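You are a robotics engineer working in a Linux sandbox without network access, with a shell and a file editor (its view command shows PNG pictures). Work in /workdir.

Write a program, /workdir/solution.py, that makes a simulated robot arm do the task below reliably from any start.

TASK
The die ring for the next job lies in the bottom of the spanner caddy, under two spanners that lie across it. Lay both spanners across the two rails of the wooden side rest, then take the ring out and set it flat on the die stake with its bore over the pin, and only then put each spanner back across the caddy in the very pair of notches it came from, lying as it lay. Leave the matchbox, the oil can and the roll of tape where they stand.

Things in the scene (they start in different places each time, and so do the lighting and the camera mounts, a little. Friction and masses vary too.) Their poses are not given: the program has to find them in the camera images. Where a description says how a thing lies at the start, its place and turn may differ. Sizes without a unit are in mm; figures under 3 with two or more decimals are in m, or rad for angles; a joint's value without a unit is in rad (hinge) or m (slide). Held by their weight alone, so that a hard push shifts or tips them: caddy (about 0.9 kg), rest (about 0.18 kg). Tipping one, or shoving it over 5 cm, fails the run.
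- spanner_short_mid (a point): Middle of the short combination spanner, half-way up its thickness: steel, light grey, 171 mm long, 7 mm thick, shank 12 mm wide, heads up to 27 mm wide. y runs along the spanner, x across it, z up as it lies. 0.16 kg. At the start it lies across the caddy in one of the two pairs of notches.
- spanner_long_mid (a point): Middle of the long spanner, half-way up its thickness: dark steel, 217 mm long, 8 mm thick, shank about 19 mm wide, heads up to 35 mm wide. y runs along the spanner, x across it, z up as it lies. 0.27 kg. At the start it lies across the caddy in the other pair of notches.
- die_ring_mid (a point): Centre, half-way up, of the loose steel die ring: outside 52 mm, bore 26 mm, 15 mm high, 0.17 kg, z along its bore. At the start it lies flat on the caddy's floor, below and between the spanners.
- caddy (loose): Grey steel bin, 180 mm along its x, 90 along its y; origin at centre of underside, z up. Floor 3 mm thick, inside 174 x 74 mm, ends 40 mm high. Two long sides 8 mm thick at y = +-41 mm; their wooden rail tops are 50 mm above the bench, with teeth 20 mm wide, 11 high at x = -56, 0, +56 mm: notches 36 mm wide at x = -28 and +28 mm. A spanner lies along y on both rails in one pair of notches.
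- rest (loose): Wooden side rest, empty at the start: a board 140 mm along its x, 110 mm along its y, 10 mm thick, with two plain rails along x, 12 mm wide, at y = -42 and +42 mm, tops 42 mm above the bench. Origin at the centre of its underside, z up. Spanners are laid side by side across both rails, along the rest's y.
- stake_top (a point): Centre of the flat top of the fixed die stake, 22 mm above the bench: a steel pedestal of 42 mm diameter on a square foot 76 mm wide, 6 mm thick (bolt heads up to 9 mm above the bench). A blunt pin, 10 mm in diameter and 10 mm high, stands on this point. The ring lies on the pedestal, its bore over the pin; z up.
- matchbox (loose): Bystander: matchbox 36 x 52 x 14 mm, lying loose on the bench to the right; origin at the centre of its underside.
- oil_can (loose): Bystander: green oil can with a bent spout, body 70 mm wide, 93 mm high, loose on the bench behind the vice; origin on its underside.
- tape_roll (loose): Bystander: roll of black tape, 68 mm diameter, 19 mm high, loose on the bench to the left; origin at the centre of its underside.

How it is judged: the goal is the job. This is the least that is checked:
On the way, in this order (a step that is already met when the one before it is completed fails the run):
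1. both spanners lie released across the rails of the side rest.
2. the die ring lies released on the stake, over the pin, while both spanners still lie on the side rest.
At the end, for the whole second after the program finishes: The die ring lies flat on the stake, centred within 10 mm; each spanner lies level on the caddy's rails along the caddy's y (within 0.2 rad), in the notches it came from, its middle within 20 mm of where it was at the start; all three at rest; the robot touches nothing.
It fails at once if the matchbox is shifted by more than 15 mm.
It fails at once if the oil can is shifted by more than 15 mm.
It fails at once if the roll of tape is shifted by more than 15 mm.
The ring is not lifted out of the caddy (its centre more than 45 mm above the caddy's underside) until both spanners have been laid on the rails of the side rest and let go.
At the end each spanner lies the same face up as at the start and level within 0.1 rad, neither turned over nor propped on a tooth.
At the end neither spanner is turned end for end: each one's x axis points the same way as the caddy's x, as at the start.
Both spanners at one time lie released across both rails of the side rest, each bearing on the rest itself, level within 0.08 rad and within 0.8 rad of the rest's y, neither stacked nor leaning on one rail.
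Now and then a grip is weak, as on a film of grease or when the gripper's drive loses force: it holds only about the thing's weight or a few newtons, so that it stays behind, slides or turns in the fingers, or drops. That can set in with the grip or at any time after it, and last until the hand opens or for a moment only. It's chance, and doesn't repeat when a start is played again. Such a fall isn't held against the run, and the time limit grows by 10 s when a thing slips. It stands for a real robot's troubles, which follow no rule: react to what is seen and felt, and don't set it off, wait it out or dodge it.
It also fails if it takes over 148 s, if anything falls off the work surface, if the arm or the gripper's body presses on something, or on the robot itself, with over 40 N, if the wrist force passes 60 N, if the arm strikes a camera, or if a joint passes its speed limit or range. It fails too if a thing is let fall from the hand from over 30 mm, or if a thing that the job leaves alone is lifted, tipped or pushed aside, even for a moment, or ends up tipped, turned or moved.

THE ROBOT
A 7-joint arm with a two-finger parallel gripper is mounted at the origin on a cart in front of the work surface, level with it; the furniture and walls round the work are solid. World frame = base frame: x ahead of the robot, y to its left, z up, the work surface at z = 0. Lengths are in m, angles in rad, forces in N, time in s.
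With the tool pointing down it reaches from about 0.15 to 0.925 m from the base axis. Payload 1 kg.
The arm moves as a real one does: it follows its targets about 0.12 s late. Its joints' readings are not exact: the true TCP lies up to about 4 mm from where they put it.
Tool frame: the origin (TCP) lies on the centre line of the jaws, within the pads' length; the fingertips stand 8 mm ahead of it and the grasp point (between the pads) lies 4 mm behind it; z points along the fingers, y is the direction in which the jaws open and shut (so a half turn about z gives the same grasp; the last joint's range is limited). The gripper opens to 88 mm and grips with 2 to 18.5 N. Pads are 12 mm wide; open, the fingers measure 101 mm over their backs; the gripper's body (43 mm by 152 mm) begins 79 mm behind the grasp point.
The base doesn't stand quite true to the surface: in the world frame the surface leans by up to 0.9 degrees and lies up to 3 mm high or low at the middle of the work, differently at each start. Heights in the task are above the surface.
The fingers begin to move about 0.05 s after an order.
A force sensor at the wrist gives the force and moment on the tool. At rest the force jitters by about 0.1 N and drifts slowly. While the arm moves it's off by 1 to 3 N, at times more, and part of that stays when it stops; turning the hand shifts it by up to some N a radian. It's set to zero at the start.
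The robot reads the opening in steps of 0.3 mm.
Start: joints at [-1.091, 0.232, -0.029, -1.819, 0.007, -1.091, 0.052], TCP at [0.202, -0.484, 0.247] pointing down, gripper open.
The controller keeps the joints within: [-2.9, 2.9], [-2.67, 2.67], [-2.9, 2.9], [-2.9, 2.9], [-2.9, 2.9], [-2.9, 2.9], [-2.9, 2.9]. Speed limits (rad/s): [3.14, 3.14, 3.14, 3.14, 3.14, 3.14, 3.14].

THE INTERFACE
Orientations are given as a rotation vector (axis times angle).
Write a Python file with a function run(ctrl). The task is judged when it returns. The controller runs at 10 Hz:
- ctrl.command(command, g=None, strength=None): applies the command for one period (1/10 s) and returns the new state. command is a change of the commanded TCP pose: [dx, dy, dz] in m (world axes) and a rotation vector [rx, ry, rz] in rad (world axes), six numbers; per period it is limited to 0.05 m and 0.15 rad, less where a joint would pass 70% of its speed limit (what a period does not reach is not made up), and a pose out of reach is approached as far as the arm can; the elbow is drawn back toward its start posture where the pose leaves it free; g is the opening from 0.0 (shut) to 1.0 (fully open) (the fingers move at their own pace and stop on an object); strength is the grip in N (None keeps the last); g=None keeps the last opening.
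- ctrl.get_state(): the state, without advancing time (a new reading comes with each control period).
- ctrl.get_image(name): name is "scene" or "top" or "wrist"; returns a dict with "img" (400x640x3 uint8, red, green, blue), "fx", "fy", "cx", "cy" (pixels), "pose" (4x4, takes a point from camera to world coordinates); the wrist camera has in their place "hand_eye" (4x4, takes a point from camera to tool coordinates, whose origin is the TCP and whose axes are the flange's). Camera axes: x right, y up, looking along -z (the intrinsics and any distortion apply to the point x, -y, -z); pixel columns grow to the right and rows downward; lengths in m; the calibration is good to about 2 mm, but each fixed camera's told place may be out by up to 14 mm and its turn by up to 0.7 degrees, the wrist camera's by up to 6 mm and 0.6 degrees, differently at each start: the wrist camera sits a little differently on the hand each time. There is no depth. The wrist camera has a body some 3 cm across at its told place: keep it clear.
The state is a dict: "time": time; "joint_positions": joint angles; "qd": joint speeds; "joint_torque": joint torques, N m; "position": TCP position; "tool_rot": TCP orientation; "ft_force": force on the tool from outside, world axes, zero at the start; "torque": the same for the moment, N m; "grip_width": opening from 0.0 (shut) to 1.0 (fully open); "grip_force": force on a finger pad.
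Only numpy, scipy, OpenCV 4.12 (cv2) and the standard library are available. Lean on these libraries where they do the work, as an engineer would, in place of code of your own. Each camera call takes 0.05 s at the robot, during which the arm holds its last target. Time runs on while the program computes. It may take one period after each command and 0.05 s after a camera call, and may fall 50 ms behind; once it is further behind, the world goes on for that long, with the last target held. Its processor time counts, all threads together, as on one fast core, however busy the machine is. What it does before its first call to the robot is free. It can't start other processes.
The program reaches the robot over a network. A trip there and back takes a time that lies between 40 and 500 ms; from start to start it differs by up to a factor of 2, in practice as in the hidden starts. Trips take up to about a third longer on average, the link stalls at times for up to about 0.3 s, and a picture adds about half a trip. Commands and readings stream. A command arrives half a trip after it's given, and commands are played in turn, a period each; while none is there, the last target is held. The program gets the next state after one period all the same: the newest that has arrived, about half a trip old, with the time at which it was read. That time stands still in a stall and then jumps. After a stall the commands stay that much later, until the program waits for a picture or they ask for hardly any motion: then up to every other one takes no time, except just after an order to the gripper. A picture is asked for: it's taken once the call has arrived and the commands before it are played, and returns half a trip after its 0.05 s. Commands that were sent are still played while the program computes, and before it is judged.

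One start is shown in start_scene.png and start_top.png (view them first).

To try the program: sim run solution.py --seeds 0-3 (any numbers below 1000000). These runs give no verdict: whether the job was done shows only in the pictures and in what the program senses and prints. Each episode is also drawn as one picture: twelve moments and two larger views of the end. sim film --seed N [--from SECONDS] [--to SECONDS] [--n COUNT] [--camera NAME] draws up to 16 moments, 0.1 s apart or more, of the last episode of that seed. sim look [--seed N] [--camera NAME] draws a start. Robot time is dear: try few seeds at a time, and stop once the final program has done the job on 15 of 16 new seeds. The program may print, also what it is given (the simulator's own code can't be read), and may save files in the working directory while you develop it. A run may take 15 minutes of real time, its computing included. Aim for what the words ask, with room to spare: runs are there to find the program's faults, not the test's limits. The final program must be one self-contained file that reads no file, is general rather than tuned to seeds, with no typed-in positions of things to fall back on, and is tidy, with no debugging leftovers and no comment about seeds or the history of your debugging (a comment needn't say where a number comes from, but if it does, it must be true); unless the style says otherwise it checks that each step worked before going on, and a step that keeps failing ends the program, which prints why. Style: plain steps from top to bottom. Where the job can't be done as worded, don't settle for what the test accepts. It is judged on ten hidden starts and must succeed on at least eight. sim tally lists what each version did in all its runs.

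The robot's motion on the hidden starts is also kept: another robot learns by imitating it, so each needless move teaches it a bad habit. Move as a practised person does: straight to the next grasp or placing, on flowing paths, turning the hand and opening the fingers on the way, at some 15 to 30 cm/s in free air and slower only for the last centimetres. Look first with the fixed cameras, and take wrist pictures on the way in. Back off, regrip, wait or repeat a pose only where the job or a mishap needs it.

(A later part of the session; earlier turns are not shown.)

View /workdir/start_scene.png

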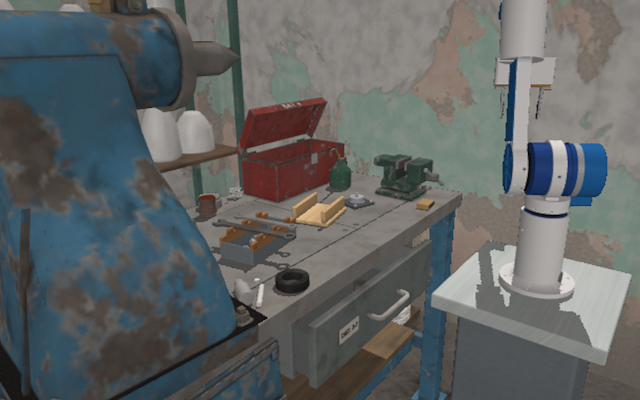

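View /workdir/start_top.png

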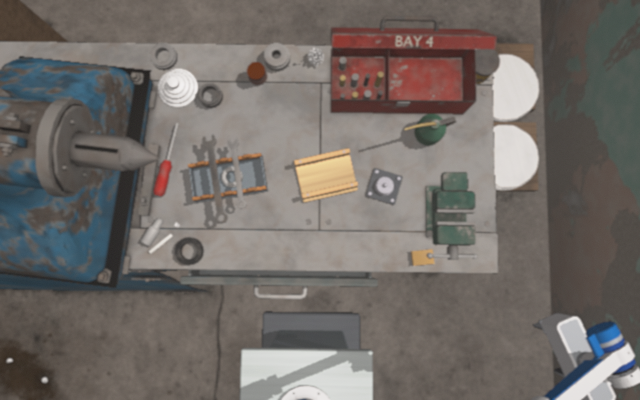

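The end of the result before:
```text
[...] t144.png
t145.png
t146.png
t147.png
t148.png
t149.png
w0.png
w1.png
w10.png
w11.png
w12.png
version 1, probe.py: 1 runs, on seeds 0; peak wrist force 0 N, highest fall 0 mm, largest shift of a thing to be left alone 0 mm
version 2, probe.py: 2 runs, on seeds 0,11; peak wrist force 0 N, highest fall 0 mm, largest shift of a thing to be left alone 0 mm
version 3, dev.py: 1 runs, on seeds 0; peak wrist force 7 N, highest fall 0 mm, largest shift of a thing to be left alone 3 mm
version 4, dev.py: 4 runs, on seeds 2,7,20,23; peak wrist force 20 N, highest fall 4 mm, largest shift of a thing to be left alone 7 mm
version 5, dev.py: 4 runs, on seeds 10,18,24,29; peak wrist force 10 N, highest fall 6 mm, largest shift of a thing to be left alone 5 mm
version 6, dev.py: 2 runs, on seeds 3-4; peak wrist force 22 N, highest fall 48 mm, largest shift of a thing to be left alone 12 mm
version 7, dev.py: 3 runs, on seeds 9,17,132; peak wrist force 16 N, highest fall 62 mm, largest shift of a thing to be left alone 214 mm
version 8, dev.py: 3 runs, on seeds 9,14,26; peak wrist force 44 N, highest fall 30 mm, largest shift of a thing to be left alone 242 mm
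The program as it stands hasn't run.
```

```bash
cd /workdir && cat tr.py ev.py | head -50; python3 ev.py d/r_f_917_176.pkl; python3 - <<'E'
import pickle,glob,numpy as np
for f in sorted(glob.glob('d/r_[a-f]_*.pkl')):
    L,S,F=pickle.load(open(f,'rb'))
    print(f, ' '.join('%s%.2f'%({'caddy':'c','side rest':'r','die stake':'s'}[x[1]],x[4]) for x in F if x[1] in('caddy','side rest','die stake')))
E
```

```text
import pickle,sys,numpy as np
np.set_printoptions(precision=2,suppress=True,linewidth=190,floatmode='fixed')
L,S,F=pickle.load(open(sys.argv[1],'rb'));a,b=map(float,sys.argv[2:4])
for T,g,s,cpu in L:
    if a<=s['time']<=b: print('%.2f'%s['time'],T[:3,3]*1000,s['position']*1000,'g %.1f w %.1f F %.1f'%(g*88,s['grip_width']*88,s['grip_force']),s['ft_force'],s['torque']*10)
import pickle,sys,numpy as np
np.set_printoptions(precision=1,suppress=True,linewidth=190,floatmode='fixed')
for f in sys.argv[1:]:
  L,S,F=pickle.load(open(f,'rb'));print(f,'trip~%.2f'%(S[1][2]['time']-S[0][2]['time']))
  g=np.array([l[1] for l in L]);Fo=np.array([l[2]['ft_force'] for l in L]);W=np.array([l[2]['grip_width']*88 for l in L]);GF=np.array([l[2]['grip_force'] for l in L]);Z=np.array([l[2]['position'][2] for l in L])
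  for i in range(1,len(L)):
    if g[i]==0 and g[i-1]>0:
        j=min(i+12,len(L)-1);print('  grip  t=%.1f w=%.1f F=%.1f  peak'%(L[i][2]['time'],W[j],GF[j]),np.abs(Fo[i:i+9]-Fo[i-3]).max(0),end=' |')
    if g[i]>0 and g[i-1]==0:
        j=i-8+np.argmax(Fo[i-8:i+8,2]);print(' release t=%.1f dFz=%.1f dz=%.1f minGF %.1f'%(L[i][2]['time'],Fo[j,2]-np.median(Fo[i-12:i-6,2]),(Z[j]-L[i][0][2,3])*1000,GF[i-20:i-1].min()))
d/r_f_917_176.pkl trip~0.24
  grip  t=4.4 w=0.3 F=0.0  peak [0.8 0.5 2.4] | release t=5.0 dFz=1.7 dz=19.7 minGF 0.0
  grip  t=5.2 w=75.2 F=0.0  peak [1.0 1.4 3.8] | release t=5.8 dFz=2.6 dz=2.3 minGF 0.0
  grip  t=8.5 w=12.3 F=18.5  peak [0.7 1.0 2.7] | release t=11.4 dFz=3.7 dz=1.9 minGF 18.5
  grip  t=14.3 w=18.0 F=18.5  peak [1.8 1.0 3.4] | release t=15.7 dFz=2.6 dz=1.8 minGF 0.0
  grip  t=15.9 w=88.1 F=0.0  peak [1.3 0.5 1.4] | release t=16.3 dFz=3.4 dz=1.8 minGF 0.0
  grip  t=23.7 w=18.0 F=18.4  peak [1.3 1.3 4.1] | release t=27.9 dFz=4.2 dz=1.3 minGF 18.4
  grip  t=31.6 w=54.9 F=0.0  peak [2.4 0.5 2.8] | release t=32.7 dFz=0.8 dz=1.7 minGF 0.0
  grip  t=32.9 w=87.1 F=0.0  peak [1.6 1.6 1.8] | release t=33.5 dFz=1.8 dz=17.7 minGF 0.0
  grip  t=38.8 w=50.5 F=18.5  peak [0.9 0.7 2.4] | release t=42.2 dFz=4.8 dz=1.4 minGF 18.5
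  grip  t=45.4 w=21.6 F=0.0  peak [1.1 1.3 3.7] | release t=46.5 dFz=1.4 dz=-45.0 minGF 0.0
  grip  t=46.7 w=78.1 F=0.0  peak [1.0 0.9 3.3] | release t=47.3 dFz=3.0 dz=34.2 minGF 0.0
  grip  t=59.9 w=17.6 F=18.4  peak [1.0 0.4 3.0] | release t=64.8 dFz=10.0 dz=-1.3 minGF 18.4
  grip  t=67.7 w=12.3 F=18.5  peak [1.1 0.9 2.9] | release t=69.0 dFz=0.6 dz=0.5 minGF 0.0
  grip  t=69.2 w=67.5 F=0.0  peak [2.4 2.5 0.8] | release t=69.8 dFz=2.5 dz=0.5 minGF 0.0
  grip  t=80.4 w=12.3 F=18.5  peak [ 3.5  1.1 11.2] | release t=83.5 dFz=34.1 dz=-1.4 minGF 16.6
  grip  t=85.9 w=16.6 F=18.3  peak [1.5 1.2 3.3] | release t=88.4 dFz=10.0 dz=3.9 minGF 0.0
  grip  t=90.6 w=17.6 F=18.5  peak [0.5 0.2 4.0] | release t=93.2 dFz=4.7 dz=2.1 minGF 0.0
  grip  t=95.5 w=12.3 F=18.5  peak [0.6 0.9 2.9] | release t=97.9 dFz=9.4 dz=3.5 minGF 0.0
d/r_a_047_243.pkl c0.69 r0.63 r0.60 r0.64 r0.64 c0.74 s0.89 s0.80 c0.67 c0.63 c0.62 c0.59
d/r_b_734_184.pkl c0.68 r0.36 r0.41 r0.62 r0.60 r0.62 r0.60 c0.77 s0.89 s0.76 c0.72 c0.66 c0.62 c0.62
d/r_b_838_464.pkl c0.68 r0.64 r0.63 r0.66 r0.62 c0.78 s0.88 s0.79 c0.71 c0.66 c0.63 c0.61
d/r_b_840_324.pkl c0.67 r0.63 r0.61 r0.61 r0.59 c0.74 s0.88 s0.86 c0.68 c0.64 c0.61 c0.59
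d/r_b_928_054.pkl c0.68 r0.44 r0.62 r0.63 r0.62 r0.61 r0.61 c0.77 s0.84 s0.82 c0.72 c0.68 c0.65 c0.62
d/r_c_010_103.pkl c0.71 r0.63 r0.62 r0.62 r0.61 c0.74 s0.88 s0.75 c0.72 c0.69 c0.65 c0.62
d/r_c_024_412.pkl c0.71 r0.66 r0.63 r0.64 r0.63 c0.76 s0.90 s0.76 c0.74 c0.68 c0.67 c0.63
d/r_c_545_408.pkl c0.69 r0.62 r0.58 r0.61 r0.59 c0.73 s0.88 s0.73 c0.72 c0.65 c0.62 c0.63
d/r_c_805_357.pkl c0.66 r0.59 r0.60 r0.52 r0.48 r0.48 c0.66 s0.97 s0.80 c0.66 c0.75 c0.61 c0.61
d/r_d_100_199.pkl c0.68 r0.70 r0.66 r0.62 c0.78 r0.62 r0.60 c0.71 c0.71 s0.96 s0.80 c0.73 c0.67 c0.62 c0.74 c0.69 c0.67
d/r_d_811_378.pkl c0.66 s0.91 r0.66 r0.64 c0.65 s0.93 r0.59 r0.61 c0.70 s0.91 s0.91 s0.71 s0.72 s0.77 c0.78 c0.74 s0.75 c0.60 c0.58
d/r_e_865_297.pkl c0.66 c0.66 r0.60 r0.62 r0.65 r0.63 c0.67 s0.95 s0.92 s0.80 c0.73 c0.68 c0.61 c0.58 c0.58
d/r_e_873_239.pkl c0.68 c0.69 r0.63 r0.61 r0.67 r0.65 c0.75 s0.92 s0.86 s0.82 c0.75 c0.73 c0.67 c0.65 c0.65
d/r_e_917_176.pkl c0.63 c0.64 r0.62 r0.60 r0.63
d/r_f_641_143.pkl c0.62 c0.63 r0.60 r0.58 r0.66 r0.60 r0.60 c0.70 s0.94 c0.73 c0.73
d/r_f_735_397.pkl c0.71 c0.70 r0.67 r0.63 r0.57 r0.63 r0.61 c0.75 c0.77 s0.87 s0.77 c0.77
d/r_f_917_176.pkl c0.63 c0.64 r0.62 r0.61 r0.64 r0.64 r0.61 c0.68 s0.93 s0.95 s0.81 c0.73 c0.06 c0.09 c0.05 c0.07 c0.09 c0.10 c0.06 c0.08 c0.11 c0.11 c0.07 c0.11 c0.08 c0.10 c0.04 c0.06 c0.06 c0.08 c0.05 c0.08 c0.04 c0.09 c0.06 c0.08
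```

```bash
cd /workdir && python3 tr.py d/r_f_917_176.pkl 45 47.4 | cut -c1-150; python3 tr.py d/r_f_917_176.pkl 57.5 63 | cut -c1-150; sim film --seed 9 --from 45.5 --to 63 --n 12 --camera top
```

```text
45.02 [669.03  75.13  65.50] [662.44  74.91  76.12] g 38.0 w 37.9 F 0.0 [ 0.25  0.34 -0.21] [0.22 1.11 0.03]
45.12 [674.94  74.69  52.22] [668.98  74.66  65.77] g 38.0 w 37.9 F 0.0 [ 0.27 -0.48  0.08] [0.08 1.26 0.14]
45.22 [679.74  74.32  41.45] [674.30  74.05  53.01] g 38.0 w 37.9 F 0.0 [-0.13  0.01  0.24] [ 0.16  1.27 -0.05]
45.32 [682.04  74.15  36.29] [678.51  73.70  42.45] g 38.0 w 37.9 F 0.0 [-0.28  0.19 -0.41] [ 0.18  1.45 -0.02]
45.42 [682.33  74.13  35.63] [680.88  73.41  37.12] g 0.0 w 37.9 F 0.0 [-0.24  0.60 -0.26] [ 0.13  1.29 -0.02]
45.52 [682.33  74.13  35.63] [681.89  73.43  36.18] g 0.0 w 31.6 F 0.0 [-0.33  0.41  0.03] [ 0.02  1.22 -0.01]
45.61 [682.33  74.13  35.63] [682.21  73.59  36.22] g 0.0 w 18.0 F 18.5 [-0.56  0.59  0.16] [-0.00  1.50 -0.17]
45.72 [682.33  74.13  35.63] [682.38  73.65  36.21] g 0.0 w 18.0 F 18.5 [-0.86  0.14  0.96] [-0.38  1.50 -0.22]
45.82 [682.04  74.15  36.28] [682.50  73.71  36.19] g 0.0 w 18.0 F 18.5 [-0.84  0.03  1.44] [-0.70  1.23 -0.10]
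45.92 [679.78  74.32  41.34] [681.66  74.02  36.57] g 0.0 w 18.0 F 18.5 [-0.22  0.59 -2.70] [0.31 3.17 0.08]
46.02 [675.05  74.68  51.91] [678.29  74.72  40.94] g 0.0 w 18.0 F 18.5 [-0.12  0.00 -3.57] [0.27 3.21 0.00]
46.12 [669.23  75.12  64.92] [673.96  75.77  51.67] g 0.0 w 18.0 F 18.5 [-0.47  0.12 -2.74] [ 0.30  3.20 -0.05]
46.22 [663.71  74.25  75.49] [669.14  75.42  65.06] g 0.0 w 18.0 F 18.5 [-0.85  0.86 -3.05] [ 0.21  2.90 -0.05]
46.32 [655.24  64.82  80.55] [663.58  72.83  75.85] g 0.0 w 18.0 F 18.5 [-0.44  1.07 -2.13] [0.61 2.53 0.22]
46.42 [641.99  44.79  81.20] [654.26  62.48  80.82] g 0.0 w 18.0 F 18.5 [-1.12  0.75 -2.94] [0.80 2.62 0.24]
46.52 [626.03  20.09  81.20] [640.86  43.54  81.61] g 23.0 w 18.0 F 18.5 [-0.72  1.11 -2.14] [0.52 3.03 0.13]
46.62 [610.07  -4.61  81.20] [625.83  19.14  82.14] g 23.0 w 21.6 F 0.0 [-0.17  0.68 -0.22] [-0.04  1.31 -0.00]
46.72 [594.11 -29.31  81.20] [610.40  -6.06  82.75] g 0.0 w 22.9 F 0.0 [-0.83  0.53 -0.05] [-0.19  1.22 -0.02]
46.82 [578.14 -54.02  81.20] [594.34 -30.96  82.71] g 0.0 w 16.6 F 0.0 [-0.09  0.44 -0.74] [-0.09  1.35  0.05]
46.92 [565.19 -74.07  81.20] [578.90 -54.69  82.70] g 0.0 w 3.0 F 0.0 [-0.98 -0.09  0.04] [-0.25  1.50 -0.05]
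47.02 [558.98 -83.67  81.20] [567.04 -73.64  82.99] g 0.0 w 0.3 F 0.0 [-1.03 -0.04 -1.00] [-0.45  1.34 -0.24]
47.12 [558.47 -84.46  81.20] [560.72 -83.90  83.21] g 0.0 w 0.3 F 0.0 [-0.63 -0.18  0.25] [-0.40  1.50 -0.25]
47.22 [558.19 -84.89  81.20] [559.08 -86.40  83.14] g 0.0 w 0.3 F 0.0 [-0.44  0.32  0.05] [-0.36  1.46 -0.10]
47.32 [558.19 -84.89  81.20] [558.76 -85.90  82.96] g 38.0 w 0.3 F 0.0 [-0.32  0.30 -0.05] [-0.40  1.30 -0.05]
57.54 [620.10 -69.22 168.46] [620.03 -69.26 168.81] g 38.0 w 88.1 F 0.0 [-0.50  0.54 -0.14] [-0.15  1.33 -0.05]
57.58 [620.79 -68.55 167.68] [620.05 -69.25 168.82] g 38.0 w 87.8 F 0.0 [-0.53  0.45 -0.23] [-0.12  1.36  0.02]
57.58 [626.21 -63.36 161.60] [620.05 -69.25 168.82] g 38.0 w 87.8 F 0.0 [-0.53  0.45 -0.23] [-0.12  1.36  0.02]
57.84 [637.54 -52.52 148.91] [625.53 -64.40 163.07] g 38.0 w 44.9 F 0.0 [-0.45  0.92  0.16] [-0.09  1.13  0.10]
57.94 [651.49 -39.15 133.27] [626.77 -62.27 160.51] g 38.0 w 38.9 F 0.0 [-1.62  0.71  0.86] [-0.34  1.48 -0.06]
58.04 [665.44 -25.79 117.64] [634.96 -55.27 152.06] g 38.0 w 38.2 F 0.0 [-1.56  0.08 -0.03] [-0.19  1.28 -0.10]
58.13 [679.39 -12.43 102.00] [646.99 -44.21 139.21] g 38.0 w 37.9 F 0.0 [-1.06  0.19  1.29] [-0.17  0.99 -0.08]
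58.24 [690.74  -1.59  89.05] [662.18 -29.18 122.11] g 38.0 w 37.9 F 0.0 [-1.49  1.33 -0.96] [-0.00  0.74  0.11]
58.34 [696.36   3.54  80.93] [676.12 -15.52 106.51] g 38.0 w 37.9 F 0.0 [-0.43  0.24 -0.46] [ 0.18  0.55 -0.14]
58.44 [697.46   4.08  75.91] [688.04  -3.95  92.82] g 38.0 w 37.9 F 0.0 [2.21 0.06 0.15] [0.33 0.13 0.07]
58.54 [697.96   3.94  70.67] [695.04   2.81  82.91] g 38.0 w 37.9 F 0.0 [ 0.19  0.75 -0.09] [ 0.28 -0.01 -0.01]
58.64 [698.47   3.79  65.43] [696.93   4.28  76.80] g 38.0 w 37.9 F 0.0 [-0.50  0.12 -0.18] [0.06 0.37 0.05]
58.73 [698.97   3.64  60.19] [697.08   3.90  72.74] g 38.0 w 37.9 F 0.0 [ 0.08  0.57 -0.18] [0.11 0.26 0.03]
58.84 [699.48   3.49  54.95] [698.39   2.84  68.09] g 38.0 w 37.9 F 0.0 [ 0.20  0.36 -0.25] [-0.01  0.43 -0.03]
58.94 [699.98   3.35  49.71] [699.62   3.05  63.07] g 38.0 w 37.9 F 0.0 [-0.29  0.50 -0.08] [-0.01  0.18  0.01]
59.04 [700.49   3.20  44.47] [699.92   3.20  57.35] g 38.0 w 37.9 F 0.0 [-0.03  0.54  0.55] [ 0.18  0.38 -0.04]
59.14 [700.99   3.05  39.24] [700.12   3.12  51.65] g 38.0 w 37.9 F 0.0 [-0.13  0.24 -0.63] [-0.04  0.21  0.02]
59.24 [701.50   2.90  34.00] [700.48   2.99  46.18] g 38.0 w 37.9 F 0.0 [0.18 0.74 0.08] [ 0.06  0.28 -0.06]
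59.34 [702.00   2.76  28.76] [700.93   2.88  40.83] g 38.0 w 37.9 F 0.0 [-0.16  0.60  0.19] [0.01 0.34 0.01]
59.44 [702.50   2.61  23.52] [701.40   2.78  35.53] g 38.0 w 37.9 F 0.0 [-0.49  0.14 -0.37] [0.10 0.25 0.10]
59.54 [703.01   2.46  18.28] [701.88   2.67  30.25] g 38.0 w 37.9 F 0.0 [-0.27  0.03 -0.40] [-0.08  0.29 -0.06]
59.64 [703.51   2.31  13.04] [702.37   2.55  24.99] g 38.0 w 37.9 F 0.0 [-0.17  0.32 -0.10] [0.05 0.30 0.02]
59.74 [703.92   2.19   8.79] [702.87   2.42  19.74] g 38.0 w 37.9 F 0.0 [ 0.06  0.97 -0.08] [0.07 0.39 0.04]
59.84 [704.12   2.14   6.75] [703.31   2.27  14.57] g 38.0 w 37.9 F 0.0 [ 0.04  0.76 -0.36] [0.13 0.26 0.05]
59.94 [704.14   2.13   6.49] [703.61   2.17  10.18] g 0.0 w 37.9 F 0.0 [-0.13  0.16 -0.37] [0.10 0.13 0.02]
60.04 [704.14   2.13   6.49] [703.80   2.11   7.64] g 0.0 w 37.9 F 0.0 [-0.17  0.72 -0.20] [ 0.04  0.23 -0.04]
60.14 [704.14   2.13   6.49] [704.00   2.09   6.97] g 0.0 w 34.9 F 0.0 [-0.41  0.57 -0.31] [ 0.21  0.32 -0.04]
60.24 [704.14   2.13   6.49] [704.12   2.07   6.92] g 0.0 w 19.3 F 0.5 [-0.09  0.61 -0.19] [-0.82  0.39 -0.20]
60.34 [704.14   2.13   6.49] [704.15   1.98   6.89] g 0.0 w 18.0 F 18.5 [-0.78  0.21  1.12] [-0.05  1.16 -0.16]
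60.44 [704.14   2.13   6.49] [704.24   1.98   6.89] g 0.0 w 18.0 F 18.5 [-1.08  0.16  1.82] [ 0.09  1.21 -0.01]
60.54 [704.07   2.15   7.27] [704.32   1.98   6.88] g 0.0 w 18.0 F 18.5 [-1.03  0.34  2.43] [ 0.08  1.38 -0.05]
60.58 [703.48   2.32  13.37] [704.33   1.98   6.87] g 0.0 w 18.0 F 18.5 [-1.12  0.46  2.93] [ 0.19  1.30 -0.07]
60.73 [702.24   2.69  26.11] [704.12   2.05   6.95] g 0.0 w 18.0 F 18.4 [ 0.18 -0.09 -2.08] [ 0.06 -0.21 -0.04]
60.84 [700.72   3.13  41.81] [701.74   2.78  10.47] g 0.0 w 18.0 F 18.4 [ 0.53  0.71 -3.13] [ 0.49  0.03 -0.15]
60.94 [699.20   3.58  57.51] [700.34   2.58  21.77] g 0.0 w 18.0 F 18.4 [-0.38  0.58 -2.90] [ 0.20  0.83 -0.04]
61.03 [697.67   4.02  73.20] [699.59   2.44  36.03] g 0.0 w 18.0 F 18.5 [ 0.76  0.86 -3.01] [ 0.40 -1.56 -0.35]
61.14 [695.01   4.04  85.95] [698.16   2.45  53.75] g 0.0 w 17.6 F 18.4 [ 0.25 -0.51 -3.04] [ 0.55 -0.35 -0.15]
61.24 [683.25   1.55  92.05] [697.39   2.63  69.73] g 0.0 w 17.6 F 18.5 [ 0.93  0.37 -2.87] [ 0.21 -1.69 -0.04]
61.33 [659.86  -4.00  92.83] [696.48   3.17  83.03] g 0.0 w 17.6 F 18.5 [ 0.69  0.39 -1.52] [ 0.51 -1.44 -0.22]
61.44 [631.13 -10.86  92.83] [687.28   3.82  92.23] g 0.0 w 17.6 F 18.9 [ 3.81  2.51 -1.79] [ 4.85 -4.96 -1.82]
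61.54 [602.40 -17.73  92.83] [666.84   0.92  94.47] g 0.0 w 17.6 F 18.6 [ 2.21  1.80 -2.14] [ 3.10 -2.51 -0.95]
61.64 [573.67 -24.59  92.83] [638.06  -7.31  94.03] g 0.0 w 17.6 F 18.4 [-0.74 -0.03 -1.61] [ 0.03  1.04 -0.15]
61.74 [544.94 -31.45  92.83] [608.92 -15.36  93.89] g 0.0 w 17.6 F 18.5 [-0.16 -0.05 -2.54] [-0.03  0.76 -0.04]
61.84 [522.81 -38.02  92.83] [580.33 -22.32  94.08] g 0.0 w 17.6 F 18.4 [ 0.05 -0.57 -3.43] [ 0.05  0.85 -0.01]
61.94 [520.51 -48.13  92.83] [552.13 -29.25  94.14] g 0.0 w 17.6 F 18.5 [-1.35 -0.06 -2.21] [ 0.11  1.34 -0.07]
62.04 [535.66 -62.34  92.83] [529.39 -36.32  94.12] g 0.0 w 17.6 F 18.5 [-1.82  0.66 -1.92] [0.32 2.15 0.02]
62.14 [552.22 -76.21  92.83] [522.52 -45.56  94.26] g 0.0 w 17.6 F 18.5 [-0.89  0.93 -2.63] [0.21 1.80 0.10]
62.24 [561.09 -83.65  92.83] [531.35 -57.90  94.87] g 0.0 w 17.6 F 18.5 [-1.22  0.74 -2.69] [-0.06  1.40 -0.11]
62.34 [562.28 -84.65  92.83] [546.88 -71.12  95.25] g 0.0 w 17.6 F 18.5 [ 0.20  0.86 -1.63] [-0.48  0.25 -0.14]
62.44 [562.28 -84.65  92.83] [557.35 -80.41  95.05] g 0.0 w 17.6 F 18.5 [ 0.62 -0.60 -2.58] [-0.60  0.05 -0.02]
62.96 [562.28 -84.65  92.83] [561.98 -84.36  93.32] g 0.0 w 17.6 F 18.5 [-0.34  0.37 -2.55] [-0.28  0.75 -0.11]
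picture: /workdir/pics/part_1_9.png
```

View /workdir/pics/part_1_9.png

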